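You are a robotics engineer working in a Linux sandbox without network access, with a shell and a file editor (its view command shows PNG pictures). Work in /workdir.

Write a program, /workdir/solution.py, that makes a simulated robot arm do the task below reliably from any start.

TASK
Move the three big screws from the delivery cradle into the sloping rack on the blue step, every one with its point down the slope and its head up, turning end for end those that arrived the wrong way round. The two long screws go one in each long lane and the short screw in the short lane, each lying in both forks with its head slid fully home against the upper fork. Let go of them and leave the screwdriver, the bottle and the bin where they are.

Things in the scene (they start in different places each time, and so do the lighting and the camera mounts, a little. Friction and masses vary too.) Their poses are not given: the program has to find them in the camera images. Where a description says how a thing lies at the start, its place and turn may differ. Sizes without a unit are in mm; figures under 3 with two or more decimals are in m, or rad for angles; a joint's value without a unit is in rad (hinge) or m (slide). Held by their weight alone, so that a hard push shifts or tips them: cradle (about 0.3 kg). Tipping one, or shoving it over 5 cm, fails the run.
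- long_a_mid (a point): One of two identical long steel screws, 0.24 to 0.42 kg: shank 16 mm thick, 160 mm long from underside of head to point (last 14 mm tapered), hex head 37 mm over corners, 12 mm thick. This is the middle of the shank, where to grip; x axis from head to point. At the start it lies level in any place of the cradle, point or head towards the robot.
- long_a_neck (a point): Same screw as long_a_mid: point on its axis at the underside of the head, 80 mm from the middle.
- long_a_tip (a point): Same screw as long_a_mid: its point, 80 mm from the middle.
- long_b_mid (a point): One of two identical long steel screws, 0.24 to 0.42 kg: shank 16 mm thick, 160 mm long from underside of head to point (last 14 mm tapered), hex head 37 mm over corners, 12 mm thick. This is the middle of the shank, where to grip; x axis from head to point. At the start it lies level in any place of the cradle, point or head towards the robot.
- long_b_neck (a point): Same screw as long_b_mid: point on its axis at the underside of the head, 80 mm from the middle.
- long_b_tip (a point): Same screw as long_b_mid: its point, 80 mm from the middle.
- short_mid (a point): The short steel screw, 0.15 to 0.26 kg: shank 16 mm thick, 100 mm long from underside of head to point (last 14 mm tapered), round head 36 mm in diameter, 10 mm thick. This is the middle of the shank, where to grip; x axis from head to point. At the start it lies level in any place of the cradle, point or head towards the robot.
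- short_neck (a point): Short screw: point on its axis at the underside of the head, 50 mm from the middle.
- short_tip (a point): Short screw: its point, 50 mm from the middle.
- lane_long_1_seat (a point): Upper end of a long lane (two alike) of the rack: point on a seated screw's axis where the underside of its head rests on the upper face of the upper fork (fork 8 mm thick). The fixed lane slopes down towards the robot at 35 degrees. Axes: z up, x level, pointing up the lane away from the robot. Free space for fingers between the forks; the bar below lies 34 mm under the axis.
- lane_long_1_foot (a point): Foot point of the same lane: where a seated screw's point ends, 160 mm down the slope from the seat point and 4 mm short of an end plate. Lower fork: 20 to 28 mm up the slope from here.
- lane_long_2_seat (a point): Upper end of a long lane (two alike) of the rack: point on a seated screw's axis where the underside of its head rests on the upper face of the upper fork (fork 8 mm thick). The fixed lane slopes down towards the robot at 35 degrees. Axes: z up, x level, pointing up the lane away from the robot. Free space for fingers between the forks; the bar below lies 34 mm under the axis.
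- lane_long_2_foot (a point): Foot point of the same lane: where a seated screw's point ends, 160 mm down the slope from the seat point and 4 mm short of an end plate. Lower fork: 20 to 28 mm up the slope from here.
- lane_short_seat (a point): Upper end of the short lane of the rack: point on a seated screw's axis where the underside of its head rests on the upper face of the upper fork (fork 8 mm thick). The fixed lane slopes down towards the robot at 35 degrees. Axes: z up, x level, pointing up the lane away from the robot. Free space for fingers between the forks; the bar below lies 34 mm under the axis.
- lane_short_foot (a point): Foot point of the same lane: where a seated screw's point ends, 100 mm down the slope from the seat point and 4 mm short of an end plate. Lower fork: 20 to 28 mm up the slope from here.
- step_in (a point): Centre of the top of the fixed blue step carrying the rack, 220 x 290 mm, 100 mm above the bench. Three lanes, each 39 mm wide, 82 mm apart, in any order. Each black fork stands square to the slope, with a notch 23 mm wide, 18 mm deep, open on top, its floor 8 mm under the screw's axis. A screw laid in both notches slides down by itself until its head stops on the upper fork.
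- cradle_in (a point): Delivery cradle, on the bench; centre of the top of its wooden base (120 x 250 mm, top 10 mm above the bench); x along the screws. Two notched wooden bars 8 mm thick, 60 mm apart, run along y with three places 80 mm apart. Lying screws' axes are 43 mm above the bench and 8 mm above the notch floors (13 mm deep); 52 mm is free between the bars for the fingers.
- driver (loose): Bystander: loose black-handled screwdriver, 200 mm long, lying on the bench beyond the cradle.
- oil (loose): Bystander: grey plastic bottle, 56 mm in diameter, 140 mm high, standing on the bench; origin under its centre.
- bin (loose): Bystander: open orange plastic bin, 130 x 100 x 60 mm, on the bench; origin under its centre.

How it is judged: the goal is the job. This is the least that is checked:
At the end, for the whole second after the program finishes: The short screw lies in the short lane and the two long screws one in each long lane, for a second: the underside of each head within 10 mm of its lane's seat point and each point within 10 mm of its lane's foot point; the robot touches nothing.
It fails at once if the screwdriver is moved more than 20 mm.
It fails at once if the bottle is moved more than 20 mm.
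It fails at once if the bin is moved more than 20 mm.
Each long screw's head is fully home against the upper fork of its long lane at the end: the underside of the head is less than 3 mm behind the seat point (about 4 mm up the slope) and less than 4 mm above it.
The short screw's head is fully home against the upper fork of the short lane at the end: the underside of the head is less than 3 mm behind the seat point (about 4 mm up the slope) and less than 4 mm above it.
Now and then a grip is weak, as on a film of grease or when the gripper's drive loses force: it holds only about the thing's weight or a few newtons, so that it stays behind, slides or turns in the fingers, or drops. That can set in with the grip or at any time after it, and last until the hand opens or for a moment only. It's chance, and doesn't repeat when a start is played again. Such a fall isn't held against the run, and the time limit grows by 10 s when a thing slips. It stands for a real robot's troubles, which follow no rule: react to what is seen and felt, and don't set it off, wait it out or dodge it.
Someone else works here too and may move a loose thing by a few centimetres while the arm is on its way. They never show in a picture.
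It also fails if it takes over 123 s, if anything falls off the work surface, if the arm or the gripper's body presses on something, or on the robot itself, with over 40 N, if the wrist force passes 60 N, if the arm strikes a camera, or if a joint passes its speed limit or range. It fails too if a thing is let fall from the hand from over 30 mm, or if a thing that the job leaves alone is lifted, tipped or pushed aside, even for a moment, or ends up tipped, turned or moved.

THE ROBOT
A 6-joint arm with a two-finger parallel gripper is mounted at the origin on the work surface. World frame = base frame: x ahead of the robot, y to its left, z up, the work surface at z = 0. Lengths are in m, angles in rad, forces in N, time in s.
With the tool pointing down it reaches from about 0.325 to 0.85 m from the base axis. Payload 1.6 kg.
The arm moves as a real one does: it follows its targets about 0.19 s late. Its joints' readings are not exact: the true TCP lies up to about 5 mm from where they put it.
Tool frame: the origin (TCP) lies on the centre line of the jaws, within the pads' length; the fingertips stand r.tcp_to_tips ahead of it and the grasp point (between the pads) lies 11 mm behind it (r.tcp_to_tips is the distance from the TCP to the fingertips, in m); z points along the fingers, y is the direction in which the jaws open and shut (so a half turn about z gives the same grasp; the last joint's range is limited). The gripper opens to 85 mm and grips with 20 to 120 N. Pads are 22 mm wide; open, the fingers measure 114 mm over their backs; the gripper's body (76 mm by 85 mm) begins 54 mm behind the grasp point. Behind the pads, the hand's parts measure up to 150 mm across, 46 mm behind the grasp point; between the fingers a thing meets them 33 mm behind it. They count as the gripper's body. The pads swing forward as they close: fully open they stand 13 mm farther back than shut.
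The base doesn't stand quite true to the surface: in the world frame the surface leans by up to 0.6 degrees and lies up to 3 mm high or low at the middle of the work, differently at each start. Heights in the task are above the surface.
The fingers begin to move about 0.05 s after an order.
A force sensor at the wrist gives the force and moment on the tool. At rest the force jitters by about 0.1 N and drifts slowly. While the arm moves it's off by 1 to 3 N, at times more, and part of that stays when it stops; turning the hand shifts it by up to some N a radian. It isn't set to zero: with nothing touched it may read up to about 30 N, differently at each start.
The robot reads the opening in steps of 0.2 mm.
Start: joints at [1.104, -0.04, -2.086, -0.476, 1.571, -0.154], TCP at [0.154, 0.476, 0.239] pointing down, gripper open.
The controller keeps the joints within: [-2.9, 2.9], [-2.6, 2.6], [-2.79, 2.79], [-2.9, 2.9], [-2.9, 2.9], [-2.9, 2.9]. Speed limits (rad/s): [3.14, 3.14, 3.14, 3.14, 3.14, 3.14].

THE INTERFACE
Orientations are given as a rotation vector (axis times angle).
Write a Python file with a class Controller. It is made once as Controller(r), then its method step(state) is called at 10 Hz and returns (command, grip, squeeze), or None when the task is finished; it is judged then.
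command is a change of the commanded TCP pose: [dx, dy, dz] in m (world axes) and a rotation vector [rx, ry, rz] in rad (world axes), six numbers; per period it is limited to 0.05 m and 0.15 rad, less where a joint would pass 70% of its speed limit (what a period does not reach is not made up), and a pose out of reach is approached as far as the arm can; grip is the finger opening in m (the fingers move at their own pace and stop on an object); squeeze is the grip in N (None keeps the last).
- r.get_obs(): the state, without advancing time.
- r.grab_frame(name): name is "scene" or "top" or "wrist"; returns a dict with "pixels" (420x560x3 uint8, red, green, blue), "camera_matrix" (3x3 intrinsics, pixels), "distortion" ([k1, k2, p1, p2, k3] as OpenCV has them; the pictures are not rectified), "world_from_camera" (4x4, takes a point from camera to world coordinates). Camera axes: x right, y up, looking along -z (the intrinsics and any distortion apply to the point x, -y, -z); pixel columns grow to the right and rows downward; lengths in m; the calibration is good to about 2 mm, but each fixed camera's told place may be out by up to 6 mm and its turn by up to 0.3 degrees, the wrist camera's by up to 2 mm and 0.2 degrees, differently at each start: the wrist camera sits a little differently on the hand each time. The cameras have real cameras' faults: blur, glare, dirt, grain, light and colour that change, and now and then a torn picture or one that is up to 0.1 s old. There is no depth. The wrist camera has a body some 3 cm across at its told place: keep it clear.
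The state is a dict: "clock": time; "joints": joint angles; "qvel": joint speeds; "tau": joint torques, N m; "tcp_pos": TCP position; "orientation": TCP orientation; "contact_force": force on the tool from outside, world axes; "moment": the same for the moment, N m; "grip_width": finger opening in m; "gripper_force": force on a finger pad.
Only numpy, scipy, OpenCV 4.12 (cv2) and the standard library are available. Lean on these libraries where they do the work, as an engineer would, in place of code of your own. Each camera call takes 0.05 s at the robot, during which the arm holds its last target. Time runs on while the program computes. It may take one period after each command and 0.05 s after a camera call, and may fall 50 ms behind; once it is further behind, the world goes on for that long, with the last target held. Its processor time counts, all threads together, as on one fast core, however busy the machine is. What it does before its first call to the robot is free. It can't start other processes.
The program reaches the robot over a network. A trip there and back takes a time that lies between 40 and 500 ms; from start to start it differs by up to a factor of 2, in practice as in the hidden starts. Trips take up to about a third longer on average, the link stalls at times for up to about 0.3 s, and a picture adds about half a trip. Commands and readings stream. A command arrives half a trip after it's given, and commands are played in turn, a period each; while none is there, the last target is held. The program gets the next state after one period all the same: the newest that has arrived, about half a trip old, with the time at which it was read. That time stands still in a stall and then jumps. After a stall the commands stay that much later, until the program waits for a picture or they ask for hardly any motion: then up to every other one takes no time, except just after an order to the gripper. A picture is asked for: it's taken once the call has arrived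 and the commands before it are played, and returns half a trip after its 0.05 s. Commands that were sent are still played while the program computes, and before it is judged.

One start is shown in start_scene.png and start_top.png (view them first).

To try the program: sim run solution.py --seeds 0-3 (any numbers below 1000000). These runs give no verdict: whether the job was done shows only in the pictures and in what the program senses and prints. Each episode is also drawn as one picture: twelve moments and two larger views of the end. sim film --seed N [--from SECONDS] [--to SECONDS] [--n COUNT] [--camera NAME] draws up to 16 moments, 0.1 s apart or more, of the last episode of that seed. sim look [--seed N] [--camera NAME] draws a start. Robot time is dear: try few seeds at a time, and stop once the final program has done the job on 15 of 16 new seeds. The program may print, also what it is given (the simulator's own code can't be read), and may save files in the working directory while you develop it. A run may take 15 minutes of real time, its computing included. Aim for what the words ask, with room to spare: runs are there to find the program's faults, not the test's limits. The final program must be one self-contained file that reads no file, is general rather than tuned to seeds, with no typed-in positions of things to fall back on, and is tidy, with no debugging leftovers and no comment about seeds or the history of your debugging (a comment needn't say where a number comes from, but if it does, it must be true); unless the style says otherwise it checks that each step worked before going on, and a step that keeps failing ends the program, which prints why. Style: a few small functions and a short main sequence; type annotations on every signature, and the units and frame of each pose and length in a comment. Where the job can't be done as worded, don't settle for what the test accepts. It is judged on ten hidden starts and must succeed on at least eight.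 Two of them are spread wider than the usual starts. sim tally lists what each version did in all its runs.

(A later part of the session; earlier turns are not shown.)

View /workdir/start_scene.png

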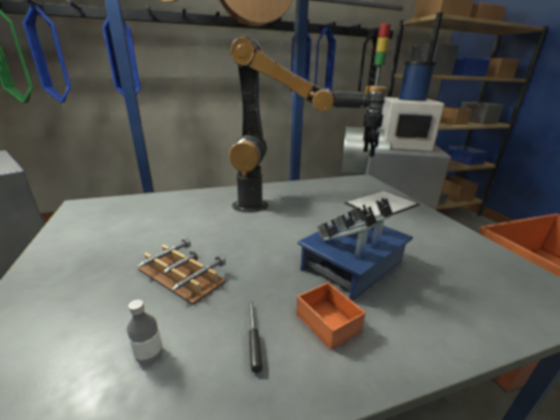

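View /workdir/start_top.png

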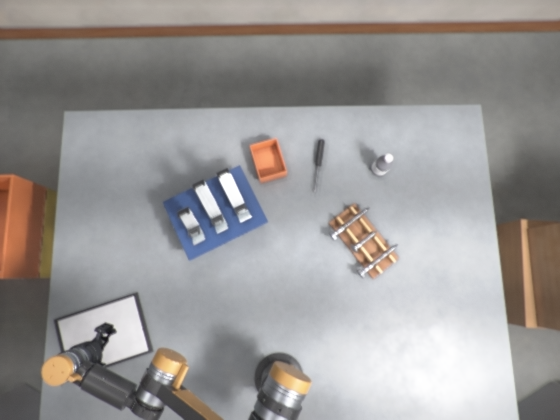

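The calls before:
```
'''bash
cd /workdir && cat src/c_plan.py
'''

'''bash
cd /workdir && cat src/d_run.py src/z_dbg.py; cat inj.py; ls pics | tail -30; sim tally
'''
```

```text
# ---------------------------------------------------------------- what is known of the scene

@dataclass(eq=False)
class Screw:
    length: float  # m
    pose: Array  # world for a loose screw, tool frame for one in the hand
    seen: Optional[View] = None  # the picture it was found in, kept if its height and tilt are in doubt
    doubts: int = 0  # signs that it does not sit in the fingers as believed


@dataclass
class Scene:
    rack: Array  # world pose
    cradle: Array  # world pose
    bystanders: Array  # boxes, world
    lanes: list[float] = field(default_factory=lambda: [LONG] * 3)  # the length each lane takes (m)
    empty: set[int] = field(default_factory=lambda: {0, 1, 2})  # lanes still to fill
    loose: list[Screw] = field(default_factory=list)  # screws seen outside their seats
    clues: list[Array] = field(default_factory=list)  # poses (world) near which to look for a missing screw
    setbacks: int = 0  # steps that have failed so far

    def seat(self, lane: int) -> Array:
        """Pose (world) of a screw seated in a lane."""
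        return self.rack @ seat_pose(lane, self.lanes[lane])

    def seated(self) -> list[Screw]:
        """The screws that are fully home."""
        return [Screw(self.lanes[lane], self.seat(lane)) for lane in {0, 1, 2} - self.empty]

    def missing(self, length: float) -> int:
        """How many screws of a length (m) are neither seated nor seen loose."""
        return sum(self.lanes[lane] == length for lane in self.empty) - sum(s.length == length for s in self.loose)

    def complete(self) -> bool:
        """Whether every screw is seated or seen loose."""
        return max(self.missing(LONG), self.missing(SHORT)) <= 0

    def screw_boxes(self, but: Optional[Screw] = None) -> Array:
        """Boxes (world) round the shank and the head of each known screw."""
        return np.concatenate([NO_BOXES] + [screw.pose @ screw_boxes(screw.length)
                                            for screw in self.loose + self.seated() if screw is not but])

    def obstacles(self, but: Optional[Screw] = None) -> Array:
        """Boxes (world) round everything, the bench and the robot's base included."""
        return np.concatenate([
            pose(z=self.cradle[2, 3]) @ boxes((-2000, 2000, -2000, 2000, -100, 2)), self.cradle @ cradle_boxes(),
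            self.rack @ boxes((-110, 110, -145, 145, 0, 100), (-110, 110, -165, 165, 0, 12)),
            self.rack @ rack_boxes(self.lanes),
            boxes((-130, 130, -130, 130, 0, 350)), self.bystanders, self.screw_boxes(but)])


def find_rack(scene: Scene, view: View) -> None:
    """Fit the rack from its rough pose and tell which lane is the short one."""
    orders = [[SHORT if lane == short else LONG for lane in range(3)] for short in range(3)]
    fits = [fit_fixture(view, rack_boxes(lanes), scene.rack, 0.021) for lanes in orders]
    _, second, best = np.argsort([fit.score for fit in fits])
    if fits[best].quality < 0.55 or fits[best].score < 1.1 * fits[second].score:
        raise Failure("cannot make out the rack")
    scene.rack, scene.lanes = fits[best].pose, orders[best]


def track_rack(scene: Scene, view: View, cover: Array) -> None:
    """Refit the rack, which the known screws and some more boxes (world) partly hide."""
    fit = fit_fixture(view, rack_boxes(scene.lanes), scene.rack, 0.003, np.concatenate([cover, scene.screw_boxes()]))
    DBG('rack', fit=fit)
    if fit.quality < 0.45 or np.abs(difference(scene.rack, fit.pose)[:3]).max() > 0.01:
        raise Failure("cannot make out the rack")
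    scene.rack = fit.pose


def track_cradle(scene: Scene, view: View) -> None:
    """Refit the cradle if it is in sight; the screws lying in it move along."""
    if not view.shows(scene.cradle, np.array([(0, 0, CRADLE_AXIS)])) and \
            np.linalg.norm(view.eye[:2] - scene.cradle[:2, 3]) > 0.2:
        return
    fit = fit_fixture(view, cradle_boxes(), scene.cradle, 0.045)
    DBG('cradle', fit=fit, old=scene.cradle)
    if fit.quality > 0.55 and fit.score > 90:
        for screw in scene.loose:
            if abs(np.linalg.solve(scene.cradle, screw.pose)[2, 3] - CRADLE_AXIS) < 0.004:
                screw.pose = fit.pose @ np.linalg.solve(scene.cradle, screw.pose)
        scene.cradle = fit.pose


def track_screw(view: View, screw: Screw) -> None:
    """Refit a loose screw near its last pose."""
    view, half = view.smoothed(screw.pose[:3, 3]), screw.length / 2
    if screw.seen is None:  # its height and tilt are known, its direction is checked once more
        dx, dy, dz = screw.pose[:3, 0]
        rest = pose(*(screw.pose @ pose(x=half))[:3, 3], pitch=SLOPE * (dz < -0.4), yaw=np.arctan2(dy, dx))
        turns = np.add.outer((0, np.pi), span(0.05, 0.025)).ravel()
        trials = rest @ grid(x=span(0.02, 0.002), y=span(0.006, 0.0015), yaw=turns) @ np.linalg.solve(rest, screw.pose)
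        views, spread = [view], (0.005, 0.002, 0.0002, 0.01, 0.002, 0.02)
    else:  # its height and tilt are in doubt: slide both ends along the earlier picture's lines of sight
        ends = apply(screw.pose, np.array([(0, 0, 0), (screw.length, 0, 0)]))
        rises = np.array(list(product(span(0.02, 0.004), repeat=2)))[..., None]
        ends = ends + rises * (screw.seen.eye - ends) / (screw.seen.eye - ends)[:, 2:]
        dx, dy, dz = (ends[:, 1] - ends[:, 0]).T
        trials = pose(*ends.mean(axis=1).T, pitch=-np.arctan2(dz, np.hypot(dx, dy)), yaw=np.arctan2(dy, dx))
        trials = trials[:, None] @ grid(x=span(0.004, 0.002) - half, y=span(0.002, 0.002))
        views, spread = [screw.seen, view], (0.005, 0.005, 0.005, 0.01, 0.05, 0.05)
    fit = fit_screw(views, screw.length, match_screw(view, screw.length, trials, spins=3).pose, spread)
    DBG('track', fit=fit, length=screw.length)
    if fit.quality < 0.35 or fit.score < 45:
        raise Failure("the screw is not where it was")
    screw.pose = fit.pose


def inspect_lane(scene: Scene, view: View, lane: int) -> None:
    """Note whether a lane's screw is fully home; one that lies in the lane short of that counts as loose."""
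    seat, length = scene.seat(lane), scene.lanes[lane]
    view = view.smoothed(seat[:3, 3])
    trials = seat @ grid(x=np.arange(-0.02, 0.003, 0.001), y=span(0.004, 0.001), yaw=span(0.04, 0.02))
    guess = match_screw(view, length, trials, spins=3).pose
    fit = fit_screw([view], length, guess, (0.003, 0.002, 0.0005, 0.01, 0.003, 0.02))
    DBG('home', seat=seat, length=length, fit=fit)
    if lane not in scene.empty and fit.score > 30:  # one that was home is taken to be so while it is in the lane
        return
    scene.empty.add(lane)
    if fit.score > 45 and np.linalg.solve(seat, fit.pose)[0, 3] > -0.003:
        scene.empty.remove(lane)
    else:
        admit(scene, view, length, fit, anyhow=False)


def admit(scene: Scene, view: View, length: float, match: Match, anyhow: bool) -> None:
    """Take a match as a loose screw if it is new, convincing and at rest, or as a clue if it is only partly so.

    With anyhow, its height and tilt are in doubt.
    """
    parts = facing(match.pose, UP) @ screw_boxes(length)
    new = scene.missing(length) > 0 and clearance(parts[:1], scene.screw_boxes()[::2]) > -0.008
    DBG('cand', length=length, fit=match, apart=new, anyhow=anyhow, head=match_screw(view, length, match.pose, "head").quality, gap=clearance(parts, scene.obstacles()))
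    if not new or match.score < 50:
        return
    if (match.quality > 0.38 and match_screw(view, length, match.pose, "head").quality > (0.35 if anyhow else 0.23)
            and view.shows(match.pose, np.array([(-0.005, 0, 0), (length - 0.02, 0, 0)]))
            and -0.018 < clearance(parts, scene.obstacles()) < 0.008):
        scene.loose.append(Screw(length, match.pose, view if anyhow else None))
    elif not scene.clues:
        scene.clues = [match.pose @ pose(x=length / 2)]


def fallen_shanks(scene: Scene, view: View) -> Iterator[tuple[Array, str]]:
    """Poses (world) along threads in the picture that are not accounted for, each with how the screw would lie."""
    supports, probe = scene.obstacles(), boxes((-8, 8, -8, 8, -8, 8))
    for lie, reach, heights in (("flat", 0.008, (FLAT_AXIS, 0.1 + FLAT_AXIS)), ("anyhow", 0.02, (0.045, 0.14, 0.19))):
        for spot in [spot for height in heights for spot in thread_spots(view, scene.cradle[2, 3] + height)]:
            known = hidden(view.eye + 2 * (spot[None, :3, 3] - view.eye), view.eye, scene.screw_boxes())[0]
            if not known and -0.008 < clearance(spot @ probe, supports[0 if lie == "flat" else 1:]) < reach:
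                yield spot, lie


def scan(scene: Scene, view: View, fallen: bool) -> None:
    """Add the missing screws that a picture shows in the cradle's places or, if one may have fallen, anywhere."""
    track_cradle(scene, view)
    view = view.smoothed(view.eye * (1, 1, 0) + CRADLE_AXIS * UP)
    shanks = [(place, "level") for place in scene.cradle @ grid(y=(-0.08, 0, 0.08), z=[CRADLE_AXIS])]
    shanks += fallen_shanks(scene, view) if fallen else []
    found = [(length, match, lie == "anyhow") for line, lie in shanks for length, match in identify(view, line, lie)]
    for length, match, anyhow in sorted(found, key=lambda item: 20 * item[2] - item[1].score):
        admit(scene, view, length, match, anyhow)


def track_held(view: View, tool: Array, held: Screw, allow_slip: bool) -> None:
    """Refit the screw in the hand, with the TCP at a pose (world); fails if it is not made out where allowed."""
    view, part = view.smoothed(tool[:3, 3]), "head" if held.pose[0, 0] < 0 else "point"
    gripped = pose(x=np.linalg.inv(held.pose)[0, 3])  # the place between the pads, screw frame
    pivot, back = tool @ held.pose @ gripped, np.linalg.inv(gripped)
    nudges = grid(x=span(0.006, 0.0005), z=span(0.004, 0.002), yaw=span(0.036, 0.009))
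    near = far = match_screw(view, held.length, pivot @ nudges @ back, part)
    if near.quality < 0.75:
        slips = grid(pitch=span(1.0, 0.06), z=(-0.008, 0, 0.006))[:, None] @ grid(x=span(0.06, 0.002))
        far = match_screw(view, held.length, pivot @ slips @ back, part, spins=4)
    DBG('held', tool=tool, held=copy(held), near=near, far=far, fit=far)
    if near.quality > max(0.42, 0.7 * far.quality):  # a picture tells the slide well, the skew roughly
        nudge = np.linalg.solve(pivot, near.pose @ gripped)
        held.pose = held.pose @ gripped @ pose(x=nudge[0, 3], yaw=nudge[1, 0] / 2) @ back
    elif allow_slip and far.quality > 0.7:
        held.pose = facing(np.linalg.solve(tool, far.pose), -UP)
        held.doubts += 1
    else:
        raise Failure("the screw has moved in the fingers")


# ---------------------------------------------------------------- planning

STAND_OFF = pose(z=-0.1)  # tool frame: where the hand looks from before it grips and after it lets go
RELEASE = pose(x=-0.005, z=0.003)  # seat frame: where the screw is let go
HOVER = pose(x=-0.008, z=0.045)  # seat frame: where the screw waits for the last picture


def strain(tools: Array) -> Array:
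    """Cost of TCP poses (world): zero when easy, rising with a folded elbow, infinite out of reach."""
    folded = np.maximum(-2.35 - joint_angles(tools)[..., 2], 0)
    return np.where(reachable(tools), 5 * folded + 30 * np.maximum(folded - 0.25, 0), np.inf)


def hand_fits(tool: Array, obstacles: Array, margin: float) -> bool:
    """Whether the hand, just open, clears the boxes (world) by a margin (m) at a TCP pose and on its way there."""
    return (clearance(tool @ NARROW_HAND, obstacles) > margin
            and clearance(tool @ pose(z=-0.03) @ NARROW_HAND, obstacles) > margin
            and clearance(tool @ STAND_OFF @ OPEN_HAND, obstacles) > 0.012)


def place_options(scene: Scene, length: float, holds: Array) -> tuple[Array, Array, Array]:
    """For a stack of screw poses in the tool frame: TCP poses (world) that lay each in a lane, costs and lanes."""
    lanes, rolls = (np.array(column) for column in zip(*product(
        [lane for lane in scene.empty if scene.lanes[lane] == length], np.radians(span(24, 6)))))
    seats, hands = np.stack([scene.seat(lane) for lane in lanes]), pose(roll=rolls) @ np.linalg.inv(holds)[:, None]
    tools, hovers = (seats @ RELEASE @ hands).reshape(-1, 4, 4), (seats @ HOVER @ hands).reshape(-1, 4, 4)
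    costs = np.max([strain(tools), strain(hovers), strain(tools @ STAND_OFF)], axis=0).reshape(len(holds), -1)
    return tools.reshape(hands.shape), costs + 8 * np.abs(rolls) - 0.1 * lanes, lanes


def plan_place(scene: Scene, held: Screw, obstacles: Array, margin: float) -> Optional[tuple[int, Array]]:
    """A lane for the screw in the hand and the TCP pose (world) at which to let go, if there is one."""
    (tools,), (costs,), lanes = place_options(scene, held.length, held.pose[None])
    for k in np.argsort(costs)[:np.isfinite(costs).sum()]:
        if hand_fits(tools[k], obstacles, margin):
            return int(lanes[k]), tools[k]
    return None


def grip_options(screw: Screw, obstacles: Array) -> tuple[Array, Array, Array]:
    """Ways to hold a screw: where along it (m), the tool's pose about that place (screw frame), and the costs."""
    along = np.arange(0.018, screw.length - 0.025, 0.002)
    costs = 100 * np.abs(along - BALANCE[screw.length]) + 9 * ((along < 0.031) | (along > screw.length - 0.045))
    fingers = (facing(screw.pose, UP) @ pose(x=along, pitch=np.pi))[:, None] @ NARROW_HAND[:2]
    costs += [300 * max(0.004 - gap, 0) + 3 * (gap < 0.004) + 99 * (gap < 0)
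              for gap in (clearance(pair, obstacles[1:]) for pair in fingers)]
    spot, lean, flip, depth = np.array(list(product(
        np.argsort(costs)[[0, 2, 5, 10]], np.radians((10, 0, 20, -10, -25)), (0, np.pi), (0.011, 0.006, 0, -0.002)))).T
    spot = spot.astype(int)
    return (along[spot], pose(pitch=np.pi - lean) @ pose(z=depth, yaw=flip),
            costs[spot] + 3 * np.abs(lean - 0.12) + 8 * screw.length * flip + 100 * (0.011 - depth))


def plan_pick(scene: Scene, screw: Screw, now: Array) -> Optional[tuple[float, Array]]:
    """Cost and TCP pose (world) of the best grip on a screw, by preference one that suits a lane.

    The last joint can't make a half turn from everywhere, so the hand may roll about the shank, lean
    along it, stand a little askew to it, or take the screw with the camera over the point.
    Grips that need no turn from the present TCP pose, now, are favoured.
    """
    obstacles = scene.obstacles(but=screw)
    along, hands, grip_costs = grip_options(screw, obstacles)
    holds = np.linalg.inv(pose(x=along) @ hands)
    roll, skew = np.radians(list(product(span(25, 5), span(4, 4)))).T
    tools = (facing(screw.pose, UP) @ pose(x=along))[:, None] @ pose(roll=roll, yaw=skew) @ hands[:, None]
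    tools = tools.reshape(-1, 4, 4)
    turning = np.abs(difference(now, tools)[:, 3:]).max(axis=1) > 0.05
    costs = (np.maximum(strain(tools), strain(tools @ STAND_OFF)) + 0.5 * turning).reshape(len(holds), -1)
    costs += grip_costs[:, None] + 5 * np.abs(roll) + 10 * np.abs(skew)
    with_lane = costs + place_options(scene, screw.length, holds)[1].min(axis=1)[:, None]

    @cache
    def suits_lane(grip: int) -> bool:
        return plan_place(scene, Screw(screw.length, holds[grip]), obstacles, 0.004) is not None

    for extra, margin, table in ((0, 0.0035, with_lane), (20, 0.0015, with_lane), (40, 0.0015, costs)):
        for k in np.argsort(table, axis=None)[:min(np.isfinite(table).sum(), 1200)]:
            if hand_fits(tools[k], obstacles, margin) and (table is costs or suits_lane(k // len(roll))):
                return extra + table.flat[k], tools[k]
    return None


def plan_route(start: Array, goal: Array, body: Array, obstacles: Array, loaded: bool) -> Array:
    """Joint angles along a way between two TCP poses (world) that keeps the body (tool frame) off the obstacles.

    A screw is carried low over the free bench on the robot's side, where a fall does the least harm.
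    """
    ends = joint_angles(np.stack([start, goal]))
    margin = min(0.02, *[clearance(tool @ body, obstacles) - 0.004 for tool in (start, goal)])
    far = np.linalg.norm(goal[:3, 3] - start[:3, 3]) > 0.2
    for pull, height in product((0.17, 0.08, 0) if loaded and far else (0,), (0, 0.12, 0.16, 0.2, 0.25, 0.3, 0.36, 0.42)):
        vias = tool_pose(ends[0] + np.outer((0.25, 0.7) if pull else (0, 1), ends[1] - ends[0]))
        for via, end in zip(vias, (start, goal)):
            radius = np.hypot(*end[:2, 3])
            via[:3, 3] = *(end[:2, 3] * min(1, max(radius - pull, 0.41) / radius)), max(end[2, 3], height)
        corners = np.concatenate([ends[:1], joint_angles(vias), ends[1:]])
        path = np.concatenate([np.linspace(a, b, 2 + int(np.abs(b - a).max() / 0.06)) for a, b in zip(corners, corners[1:])])
        easy = strain(vias).max() <= max(1.5, strain(np.stack([start, goal])).max())
        if reachable(vias).all() and easy and all(clearance(tool @ body, obstacles) >= margin for tool in tool_pose(path)):
            return path
    raise Failure("no clear way for the arm")


def plan_set_down(scene: Scene, held: Screw, now: Array) -> Array:
    """TCP pose (world), near the present one, that holds the screw level just over free bench."""
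    obstacles, body = scene.obstacles(), np.concatenate([NARROW_HAND, held.pose @ screw_boxes(held.length)])
    places = grid(yaw=span(1.0, 0.1))[:, None] @ grid(x=(0.42, 0.5, 0.58), z=scene.cradle[2, 3] + np.array([0.022, 0.03]),
                                                      yaw=(-2.2, -1.57, -0.9, 0.9, 1.57, 2.2))
    tools = places.reshape(-1, 4, 4) @ pose(x=-held.length / 2) @ np.linalg.inv(held.pose)
    moves = difference(now, tools)
    costs = strain(tools) + strain(pose(z=0.1) @ tools) + 10 * np.linalg.norm(moves[:, :2], axis=1) + 50 * tools[:, 2, 3]
    costs += 0.5 * np.abs(joint_angles(tools) - joint_angles(now))[:, 5]
    for tool in tools[np.argsort(costs)[:np.isfinite(costs).sum()]]:
        if clearance(tool @ body, obstacles[:1]) > 0.004 and clearance(tool @ body, obstacles[1:]) > 0.029:
            return tool
    raise Failure("no room to put the screw down")


def viewpoint(spot: Array, height: float) -> Array:
    """TCP pose (world), pointing down from a height (m), that has a pose (world) square in its picture."""
    x, y = spot[:2, 3]
    ahead = np.arctan2(y, x) + np.arctan(np.tan(np.arctan2(spot[1, 0], spot[0, 0]) - np.arctan2(y, x)))
    scale = np.clip(np.hypot(x, y), 0.37, 0.72) / np.hypot(x, y)
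    return pose(x * scale, y * scale, height, roll=np.pi, yaw=ahead)


NARROW_HAND, OPEN_HAND = hand_boxes(NARROW), hand_boxes(OPEN)
```

```text
# ---------------------------------------------------------------- the arm

class Arm:
    """Motions, pictures and the gripper, as generators that yield one order a period."""

    def __init__(self, robot: Any) -> None:
        self.robot = robot
        self.state = robot.get_obs()
        self.target = self.measured()  # commanded TCP pose, world
        self.mount = np.linalg.solve(self.target, robot.grab_frame("wrist")["world_from_camera"])  # tool frame
        self.rest_force = np.array(self.state["contact_force"])  # world axes, N
        self.opening = OPEN  # m
        self.held: Optional[Screw] = None
        self.pad_shifts: list[float] = []  # how far to the side (m, tool y) the pictures show the open pads

    def measured(self) -> Array:
        """The TCP pose (world) that the joints give."""
        return pose(*self.state["tcp_pos"], *Rotation.from_rotvec(self.state["orientation"]).as_euler("xyz"))

    def body(self) -> Array:
        """Boxes (tool frame) round the hand and what it holds."""
        return np.concatenate([NARROW_HAND, self.held.pose @ screw_boxes(self.held.length)]) if self.held else OPEN_HAND

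    def push(self) -> float:
        """Size of the force on the tool (N) beyond that felt at the last picture."""
        return float(np.linalg.norm(self.state["contact_force"] - self.rest_force))

    def tick(self, target: Array, limit: float) -> Steps:
        """Order a TCP pose (world) for a period; fails on a push over limit (N) or when the screw is lost."""
        change, self.target = difference(self.target, target), target
        yield change, self.opening, SQUEEZE
        if self.held and self.state["grip_width"] < 0.008:
            raise Failure("the screw slipped out of the hand")
        if self.push() > limit:
            raise Failure(f"met a force of {self.push():.0f} N")

    def settle(self, limit: float = np.inf) -> Steps:
        """Hold the target until the arm has all but reached it, or the push passes limit (N)."""
        for period in range(15):
            yield from self.tick(self.target, limit)
            near = np.abs(difference(self.measured(), self.target)[:3]).max() < 0.005
            if period > 1 and near and np.abs(self.state["qvel"]).max() < 0.06:
                return

    def follow(self, path: Array, speed: float, limit: float) -> Steps:
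        """Run smoothly along rows of joint angles (rad), at up to a TCP speed (m/s) and a push (N)."""
        tools = tool_pose(path)
        moves = difference(tools[:-1], tools[1:])
        times = np.r_[0, np.cumsum(np.max([np.linalg.norm(moves[:, :3], axis=1) / speed,
                                           np.linalg.norm(moves[:, 3:], axis=1) / 1.35,
                                           np.abs(np.diff(path, axis=0)).max(axis=1) / 1.7], axis=0))]
        ramp = 5 if speed > 0.25 else 3  # periods
        ticks = np.linspace(0, times[-1], int(times[-1] * 10) + 2)[1:]
        joints = np.stack([np.interp(ticks, times, joint) for joint in path.T], axis=1)
        joints = np.concatenate([[path[0]] * (ramp // 2), joints, [path[-1]] * (ramp // 2)])
        for tool in tool_pose(uniform_filter1d(joints, ramp, axis=0, mode="nearest")):
            yield from self.tick(tool, limit)

    def line(self, goal: Array, speed: float, limit: float = 20) -> Steps:
        """Move straight to a TCP pose (world), at up to a speed (m/s) and a push (N)."""
        moves = np.linspace(0, 1, 12)[:, None] * difference(self.target, goal)
        tools = pose(*(self.target[:3, 3] + moves[:, :3]).T)
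        tools[:, :3, :3] = Rotation.from_rotvec(moves[:, 3:]).as_matrix() @ self.target[:3, :3]
        yield from self.follow(joint_angles(tools), speed, limit)

    def travel(self, goal: Array, scene: Scene) -> Steps:
        """Move to a TCP pose (world), clear of everything."""
        yield from self.follow(plan_route(self.target, goal, self.body(), scene.obstacles(), bool(self.held)), 0.4, 25)

    def look(self) -> Steps:
        """Come to rest and return the wrist camera's View."""
        yield from self.settle()
        frame = self.robot.grab_frame("wrist")
        self.state = self.robot.get_obs()
        self.target = frame["world_from_camera"] @ np.linalg.inv(self.mount)
        self.rest_force = np.array(self.state["contact_force"])
        if self.state["grip_width"] > OPEN - 0.001 and len(self.pad_shifts) < 5:
            pads = best_match(View({**frame, "world_from_camera": self.mount}), PAD_EDGES,
                              grid(x=span(0.002, 0.001), y=span(0.0036, 0.0002), z=span(0.003, 0.001)))
            self.pad_shifts += [pads.pose[1, 3]] * (pads.quality > 0.6)
            DBG('pads', pads=pads)
        camera = self.target @ pose(y=-np.median(self.pad_shifts or 0)) @ self.mount
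        DBG('camera', camera=camera)
        return View({**frame, "world_from_camera": camera}, self.target @ finger_boxes(self.state["grip_width"]))

    def set_fingers(self, opening: float) -> Steps:
        """Order an opening (m) and wait until the fingers have moved and stopped."""
        self.opening = opening
        widths = [self.state["grip_width"]]
        while len(widths) < 16:
            yield from self.tick(self.target, np.inf)
            widths.append(self.state["grip_width"])
            arrived = abs(widths[-1] - opening) < 0.002
            if arrived or opening == SHUT and widths[-1] < 0.02 and self.state["gripper_force"] > SQUEEZE / 2:
                return


# ---------------------------------------------------------------- the job

MAX_SETBACKS = 8


def patiently(arm: Arm, read: Callable[[View], Any]) -> Steps:
    """Return what `read` makes of a wrist picture, taking a second one if that fails."""
    for tries_left in (1, 0):
        view = yield from arm.look()
        try:
            return read(view)
        except Failure:
            if not tries_left:
                raise


def search(arm: Arm, scene: Scene) -> Steps:
    """Look about until every screw is accounted for: where one was lost, in the cradle, then all over."""
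    bench = (grid(yaw=span(0.9, 0.45))[:, None] @ grid(x=(0.37, 0.62))).reshape(-1, 4, 4)
    first = (scene.clues + [scene.cradle])[0]
    spots = sorted([scene.cradle, scene.rack, *bench], key=lambda spot: np.linalg.norm((spot - first)[:2, 3]))
    visited: list[Array] = []
    while not scene.complete():
        fresh = [clue for clue in scene.clues if sum(is_near(clue, old, 0.05, np.inf) for old in visited) < 2]
        fresh += [spot for spot in spots if not any(np.linalg.norm((spot - old)[:2, 3]) < 0.1 for old in visited)]
        if not fresh:
            raise Failure("cannot find all the screws")
        spot, scene.clues = fresh[0], []
        visited.append(spot)
        at_rack = (np.abs(np.linalg.solve(scene.rack, spot)[:2, 3]) < (0.11, 0.145)).all()
        yield from arm.travel(viewpoint(scene.rack, 0.36) if at_rack else viewpoint(spot, 0.3 if scene.setbacks else 0.27), scene)
        view = yield from arm.look()
        if at_rack:
            track_rack(scene, view, NO_BOXES)
            for lane in range(3):
                inspect_lane(scene, view, lane)
        scan(scene, view, fallen=bool(scene.setbacks) or len(visited) > 1)


def approach(arm: Arm, scene: Scene) -> Steps:
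    """Stand off the easiest loose screw and look at it afresh; return it and the TCP pose (world) to grip at."""
    plans = [(plan, screw) for screw in scene.loose if (plan := plan_pick(scene, screw, arm.target))]
    if not plans:
        scene.clues, scene.loose = [scene.loose[0].pose], []
        raise Failure("no way to grip a screw")
    plan, screw = min(plans, key=lambda item: item[0][0] - 10 * (item[1].seen is not None))
    try:
        for _ in range(3):
            yield from arm.travel(plan[1] @ STAND_OFF, scene)
            yield from patiently(arm, lambda view: (track_cradle(scene, view), track_screw(view, screw)))
            if not (plan := plan_pick(scene, screw, arm.target)):
                break
            if is_near(arm.target, plan[1] @ STAND_OFF, 0.025, 0.2):
                return screw, plan[1]
        raise Failure("no way to grip the screw")
    finally:  # it is about to be gripped, or else has to be found anew
        scene.loose.remove(screw)
        scene.clues = [screw.pose @ pose(x=screw.length / 2)]


def pick(arm: Arm, scene: Scene) -> Steps:
    """Grip a loose screw, lift it and check that it came along unmoved."""
    screw, tool = yield from approach(arm, scene)
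    DBG('pick', tool=tool, screw=copy(screw))
    arm.opening = NARROW
    yield from arm.line(tool @ pose(z=-0.04), 0.12)
    yield from arm.line(tool, 0.06 if screw.seen is None else 0.035, 12)
    yield from arm.settle(12)
    yield from arm.set_fingers(SHUT)
    if not 0.012 < arm.state["grip_width"] < 0.02:
        raise Failure("the fingers did not close on the shank")
    grip = np.linalg.solve(tool, screw.pose)  # the pads centre and square it
    grip = pose(grip[0, 3], 0, grip[2, 3], pitch=np.arctan2(-grip[2, 0], grip[0, 0]))
    arm.held = Screw(screw.length, facing(grip, -UP), screw.seen)
    yield from arm.line(pose(z=0.05) @ tool, 0.1, 40)
    try:
        yield from patiently(arm, lambda view: track_held(view, arm.target, arm.held, allow_slip=bool(screw.seen)))
        if arm.state["gripper_force"] < SQUEEZE / 4:
            raise Failure("the grip is weak")
    except Failure:
        yield from let_go(arm, scene, pose(z=0.002) @ tool)
        raise


def let_go(arm: Arm, scene: Scene, tool: Array) -> Steps:
    """Lower a badly held screw to a TCP pose (world), or until it rests on something, and open the fingers."""
    try:
        yield from arm.line(tool, 0.04, 10)
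        yield from arm.settle(10)
    except Failure:
        yield from arm.line(arm.measured(), 0.1, np.inf)
    arm.held, scene.clues = None, [tool]
    yield from arm.set_fingers(NARROW)
    yield from arm.line(arm.target @ pose(z=-0.06), 0.15, np.inf)


def aim(arm: Arm, scene: Scene, view: View) -> None:
    """Refit the screw in the hand and the rack behind it, from one picture."""
    track_held(view, arm.target, arm.held, allow_slip=True)
    track_rack(scene, view, arm.target @ arm.held.pose @ screw_boxes(arm.held.length))


def hover(arm: Arm, scene: Scene) -> Steps:
    """Bring the screw over a lane; return the lane and the tool's pose in the screw's frame, None to regrip."""
    for looks in range(4):
        if arm.held.doubts > 1 or not (plan := plan_place(scene, arm.held, scene.obstacles(), 0.002)):
            break
        seat = scene.seat(plan[0])
        hand = np.linalg.solve(seat @ RELEASE, plan[1])
        if looks and is_near(arm.target, seat @ HOVER @ hand, 0.015, 0.12):
            return plan[0], hand
        yield from arm.travel(seat @ HOVER @ hand, scene)
        yield from patiently(arm, lambda view: aim(arm, scene, view))
    return None


def place(arm: Arm, scene: Scene) -> Steps:
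    """Lay the screw in the hand in a lane, let go, and check that it slid home."""
    if not (plan := (yield from hover(arm, scene))):
        tool = plan_set_down(scene, arm.held, arm.target)
        yield from arm.travel(pose(z=0.12) @ tool, scene)
        yield from let_go(arm, scene, tool)
        raise Failure("the screw sat badly in the fingers and was put down")
    lane, hand = plan
    seat = scene.seat(lane)
    DBG('place', tool=seat @ RELEASE @ hand, lane=lane, rack=scene.rack)
    try:
        yield from arm.line(seat @ HOVER @ pose(z=-0.02) @ hand, 0.07, 8)
        yield from arm.line(seat @ RELEASE @ hand, 0.012 if arm.held.doubts or arm.held.seen else 0.03, 8)
        yield from arm.settle(8)
    except Failure:  # stopped low, it rests on the notches' floors; stopped higher, it has missed them
        stop = arm.measured()
        if not is_near(stop, seat @ RELEASE @ hand, 0.006, 0.05):
            yield from arm.line(seat @ HOVER @ hand, 0.1, np.inf)
            raise
        yield from arm.line(stop, 0.1, np.inf)
    arm.held, scene.clues = None, [seat]
    yield from arm.set_fingers(NARROW)
    yield from arm.line(arm.target @ STAND_OFF, 0.2)
    arm.opening = OPEN
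    yield from patiently(arm, lambda view: confirm(scene, view, lane))


def confirm(scene: Scene, view: View, lane: int) -> None:
    """Fail unless a picture shows the lane's screw fully home."""
    track_rack(scene, view, scene.seat(lane) @ screw_boxes(scene.lanes[lane]))
    inspect_lane(scene, view, lane)
    if lane in scene.empty:
        raise Failure("the screw is not home in its lane")


def back_off(arm: Arm, scene: Scene) -> Steps:
    """After a failed step: note a lost screw, and withdraw the hand if it is close to something."""
    if arm.held and arm.state["grip_width"] < 0.008:
        arm.held, scene.clues = None, [arm.measured()]
    if arm.held:
        arm.held.doubts += 1
    elif arm.opening < NARROW:
        yield from arm.set_fingers(NARROW)
    body, obstacles = arm.body(), scene.obstacles()
    goals = [arm.target @ pose(z=-back) for back in np.arange(0, 0.12, 0.01)]
    goal = next((tool for tool in goals if clearance(tool @ body, obstacles) > 0.02), goals[-1])
    if reachable(goal):
        yield from arm.line(goal, 0.15, np.inf)
    arm.opening = SHUT if arm.held else OPEN


def job(arm: Arm) -> Steps:
    """The main sequence."""
    scene = Scene(*find_layout(View(arm.robot.grab_frame("top"))))
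    DBG('scene', scene=scene)
    yield from arm.travel(viewpoint(scene.rack @ pose(x=0.01), 0.38), scene)
    yield from patiently(arm, lambda view: find_rack(scene, view))
    while scene.empty:
        try:
            if arm.held:
                yield from place(arm, scene)
            elif scene.complete():
                yield from pick(arm, scene)
            else:
                yield from search(arm, scene)
        except Failure as failure:
            scene.setbacks += 1
            if scene.setbacks > MAX_SETBACKS:
                raise
            print(f"Setback at {arm.state['clock']:.1f} s: {failure}.")
            yield from back_off(arm, scene)
    print("Done: all three screws are home.")


class Controller:
    def __init__(self, r: Any) -> None:
        cv2.setNumThreads(1)
        self.arm = Arm(r)
        self.orders = job(self.arm)

    def step(self, state: dict[str, Any]) -> Optional[Order]:
        self.arm.state = state
        try:
            return next(self.orders, None)
        except Failure as failure:
            print(f"Gave up: {failure}.")
            return None


import pickle as _pk, time as _tm, os as _os, traceback as _tb
np.set_printoptions(precision=3,suppress=True,linewidth=170)
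_L=dict(ev=[],fr=[],st=[]); _C=[None]
def _xyz(T): return np.r_[T[:3,3]*1e3,np.degrees(Rotation.from_matrix(T[:3,:3]).as_euler('xyz'))].round(1)
def DBG(tag,**k):
    c=_C[0]
    if c is None: return
    k.pop('view',None); t=c.arm.state['clock']; _L['ev'].append((t,tag,len(_L['fr'])-1,k))
    if tag=='held' and k['near'].quality<.7: 
        I=np.linalg.inv(k['tool']); print(f'{t:.1f} held',k['held'].length,'exp',_xyz(k['held'].pose)[[0,1,2,4]],*[f"{n} {_xyz(I@k[n].pose)[[0,1,2,4]]} {k[n].score:.0f} {k[n].quality:.2f}" for n in ('near','far')])
    if tag=='home': print(f'{t:.1f} home',_xyz(np.linalg.inv(k['seat'])@k['fit'].pose),round(k['fit'].score),round(k['fit'].quality,2))
    if tag=='pads' and len(c.arm.pad_shifts)<2: print('pads',_xyz(k['pads'].pose)[:3],round(k['pads'].quality,2))
    if tag=='camera': _L['fr'][-1]['camera']=k['camera']
    if tag=='track' and (k['fit'].quality<.55 or k['fit'].score<70): print('track',_xyz(k['fit'].pose),round(k['fit'].score),round(k['fit'].quality,2))
    if tag=='rack' and k['fit'].quality<.65: print('rack q',k['fit'].quality)
    if tag=='cand' and k['apart'] and k['fit'].score>35 and (t>9 or k['fit'].score<70): print(f'{t:.1f} cand',k['length'],_xyz(facing(k['fit'].pose,UP)),round(k['fit'].score),round(k['fit'].quality,2),'head',round(k['head'],2),k['anyhow'],round(k['gap'],3))
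    if tag=='cradle' and (k['fit'].quality<.6 or t>9 and not is_near(k['old'],k['fit'].pose,.005,.03)): print(f'{t:.1f} cradle',_xyz(np.linalg.solve(k['old'],k['fit'].pose)),round(k['fit'].score),round(k['fit'].quality,2))
    if tag=='pick': print(f'{t:.1f} pick',k['screw'].length,_xyz(k['screw'].pose)[[0,1,2,4,5]],'tool in screw',_xyz(np.linalg.inv(facing(k['screw'].pose,UP))@k['tool']),'q',joint_angles(k['tool'])[[2,5]])
class _R:
    def __init__(s,r): s.r=r
    def get_obs(s): return s.r.get_obs()
    def grab_frame(s,n):
        f=s.r.grab_frame(n); g=dict(f); g['name']=n; g['st']=s.r.get_obs()
        if _C[0]: g['opening']=0.016 if _C[0].arm.held else _C[0].arm.opening
        _L['fr'].append(g); return f
_Base=Controller
class Controller(_Base):
    def __init__(s,r): super().__init__(_R(r)); _C[0]=s; s.cpu=0
    def step(s,st):
        t=_tm.process_time()
        try: o=super().step(st)
        except Exception: print(_tb.format_exc()); o=None
        s.cpu+=_tm.process_time()-t
        _L['st'].append((st,s.arm.target,s.arm.opening,40,bool(s.arm.held),s.arm.push()))
        if o is None or st['clock']>120 and not getattr(s,'saved',0):
            s.saved=1
            import dataclasses
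            def cl(v):
                if dataclasses.is_dataclass(v): return {a:cl(b) for a,b in vars(v).items()}
                if isinstance(v,Match): return tuple(v)[:3]
                if isinstance(v,View): return None
                if isinstance(v,list): return [cl(x) for x in v]
                return v
            n=f"/workdir/d/r{int(_tm.time())%100000}_{_os.getpid()}.pkl"
            _pk.dump(dict(fr=_L['fr'],st=_L['st'],ev=[(t,g,i,{a:cl(b) for a,b in k.items()}) for t,g,i,k in _L['ev']]),open(n,'wb'))
            print('weak',[(round(x[0]['clock'],1),round(x[0]['gripper_force'])) for x in _L['st'] if x[4] and x[0]['gripper_force']<14][::3],'maxpush',max(x[5] for x in _L['st']))
            print('cpu',round(s.cpu,1),n)
        return o

import random as _rd
_B2=Controller
class Controller(_B2):
    """Development only: forces faults to exercise the recovery."""
    def __init__(s,r): super().__init__(r); s.n=0; s.was=False; s.t=0; s.at=_rd.randint(18,50); s.k=_rd.choice((2,3))
    def step(s,st):
        h=bool(s.arm.held)
        if h and not s.was: s.n+=1; s.t=0
        s.was=h; s.t+=1
        if h and s.n==1 and FORCE_DOWN: s.arm.held.doubts=2
        o=super().step(st)
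        if o is not None and h and s.n==s.k+FORCE_DOWN and s.at<=s.t<s.at+3:
            if s.t==s.at: print('INJECT drop',round(st['clock'],1),st['tcp_pos'])
            o=(o[0],0.024,o[2])
        return o
FORCE_DOWN=1
look_11.png
look_12.png
look_13.png
look_14.png
look_15.png
look_16.png
look_17.png
look_18.png
look_19.png
look_2.png
look_20.png
look_21.png
look_22.png
look_23.png
look_24.png
look_25.png
look_26.png
look_27.png
look_28.png
look_29.png
look_3.png
look_30.png
look_31.png
look_4.png
look_5.png
look_6.png
look_7.png
look_8.png
look_9.png
part_0_16.png
version 1, probe.py: 1 runs, on seeds 1; peak wrist force 1 N, highest fall 0 mm, largest shift of a thing to be left alone 0 mm
version 2, probe.py: 3 runs, on seeds 1-3; peak wrist force 2 N, highest fall 0 mm, largest shift of a thing to be left alone 0 mm
version 3, trial.py: 3 runs, on seeds 1-3; peak wrist force 6 N, highest fall 1 mm, largest shift of a thing to be left alone 0 mm
version 4, trial.py: 6 runs, on seeds 10-15; peak wrist force 12 N, highest fall 1 mm, largest shift of a thing to be left alone 0 mm
version 5, trial.py: 3 runs, on seeds 1,14,16; peak wrist force 60 N, highest fall 133 mm, largest shift of a thing to be left alone 0 mm
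version 6, trial.py: 4 runs, on seeds 16-19; peak wrist force 42 N, highest fall 236 mm, largest shift of a thing to be left alone 0 mm
version 7, trial.py: 8 runs, on seeds 20-27; peak wrist force 12 N, highest fall 3 mm, largest shift of a thing to be left alone 0 mm
The program as it stands hasn't run.
```

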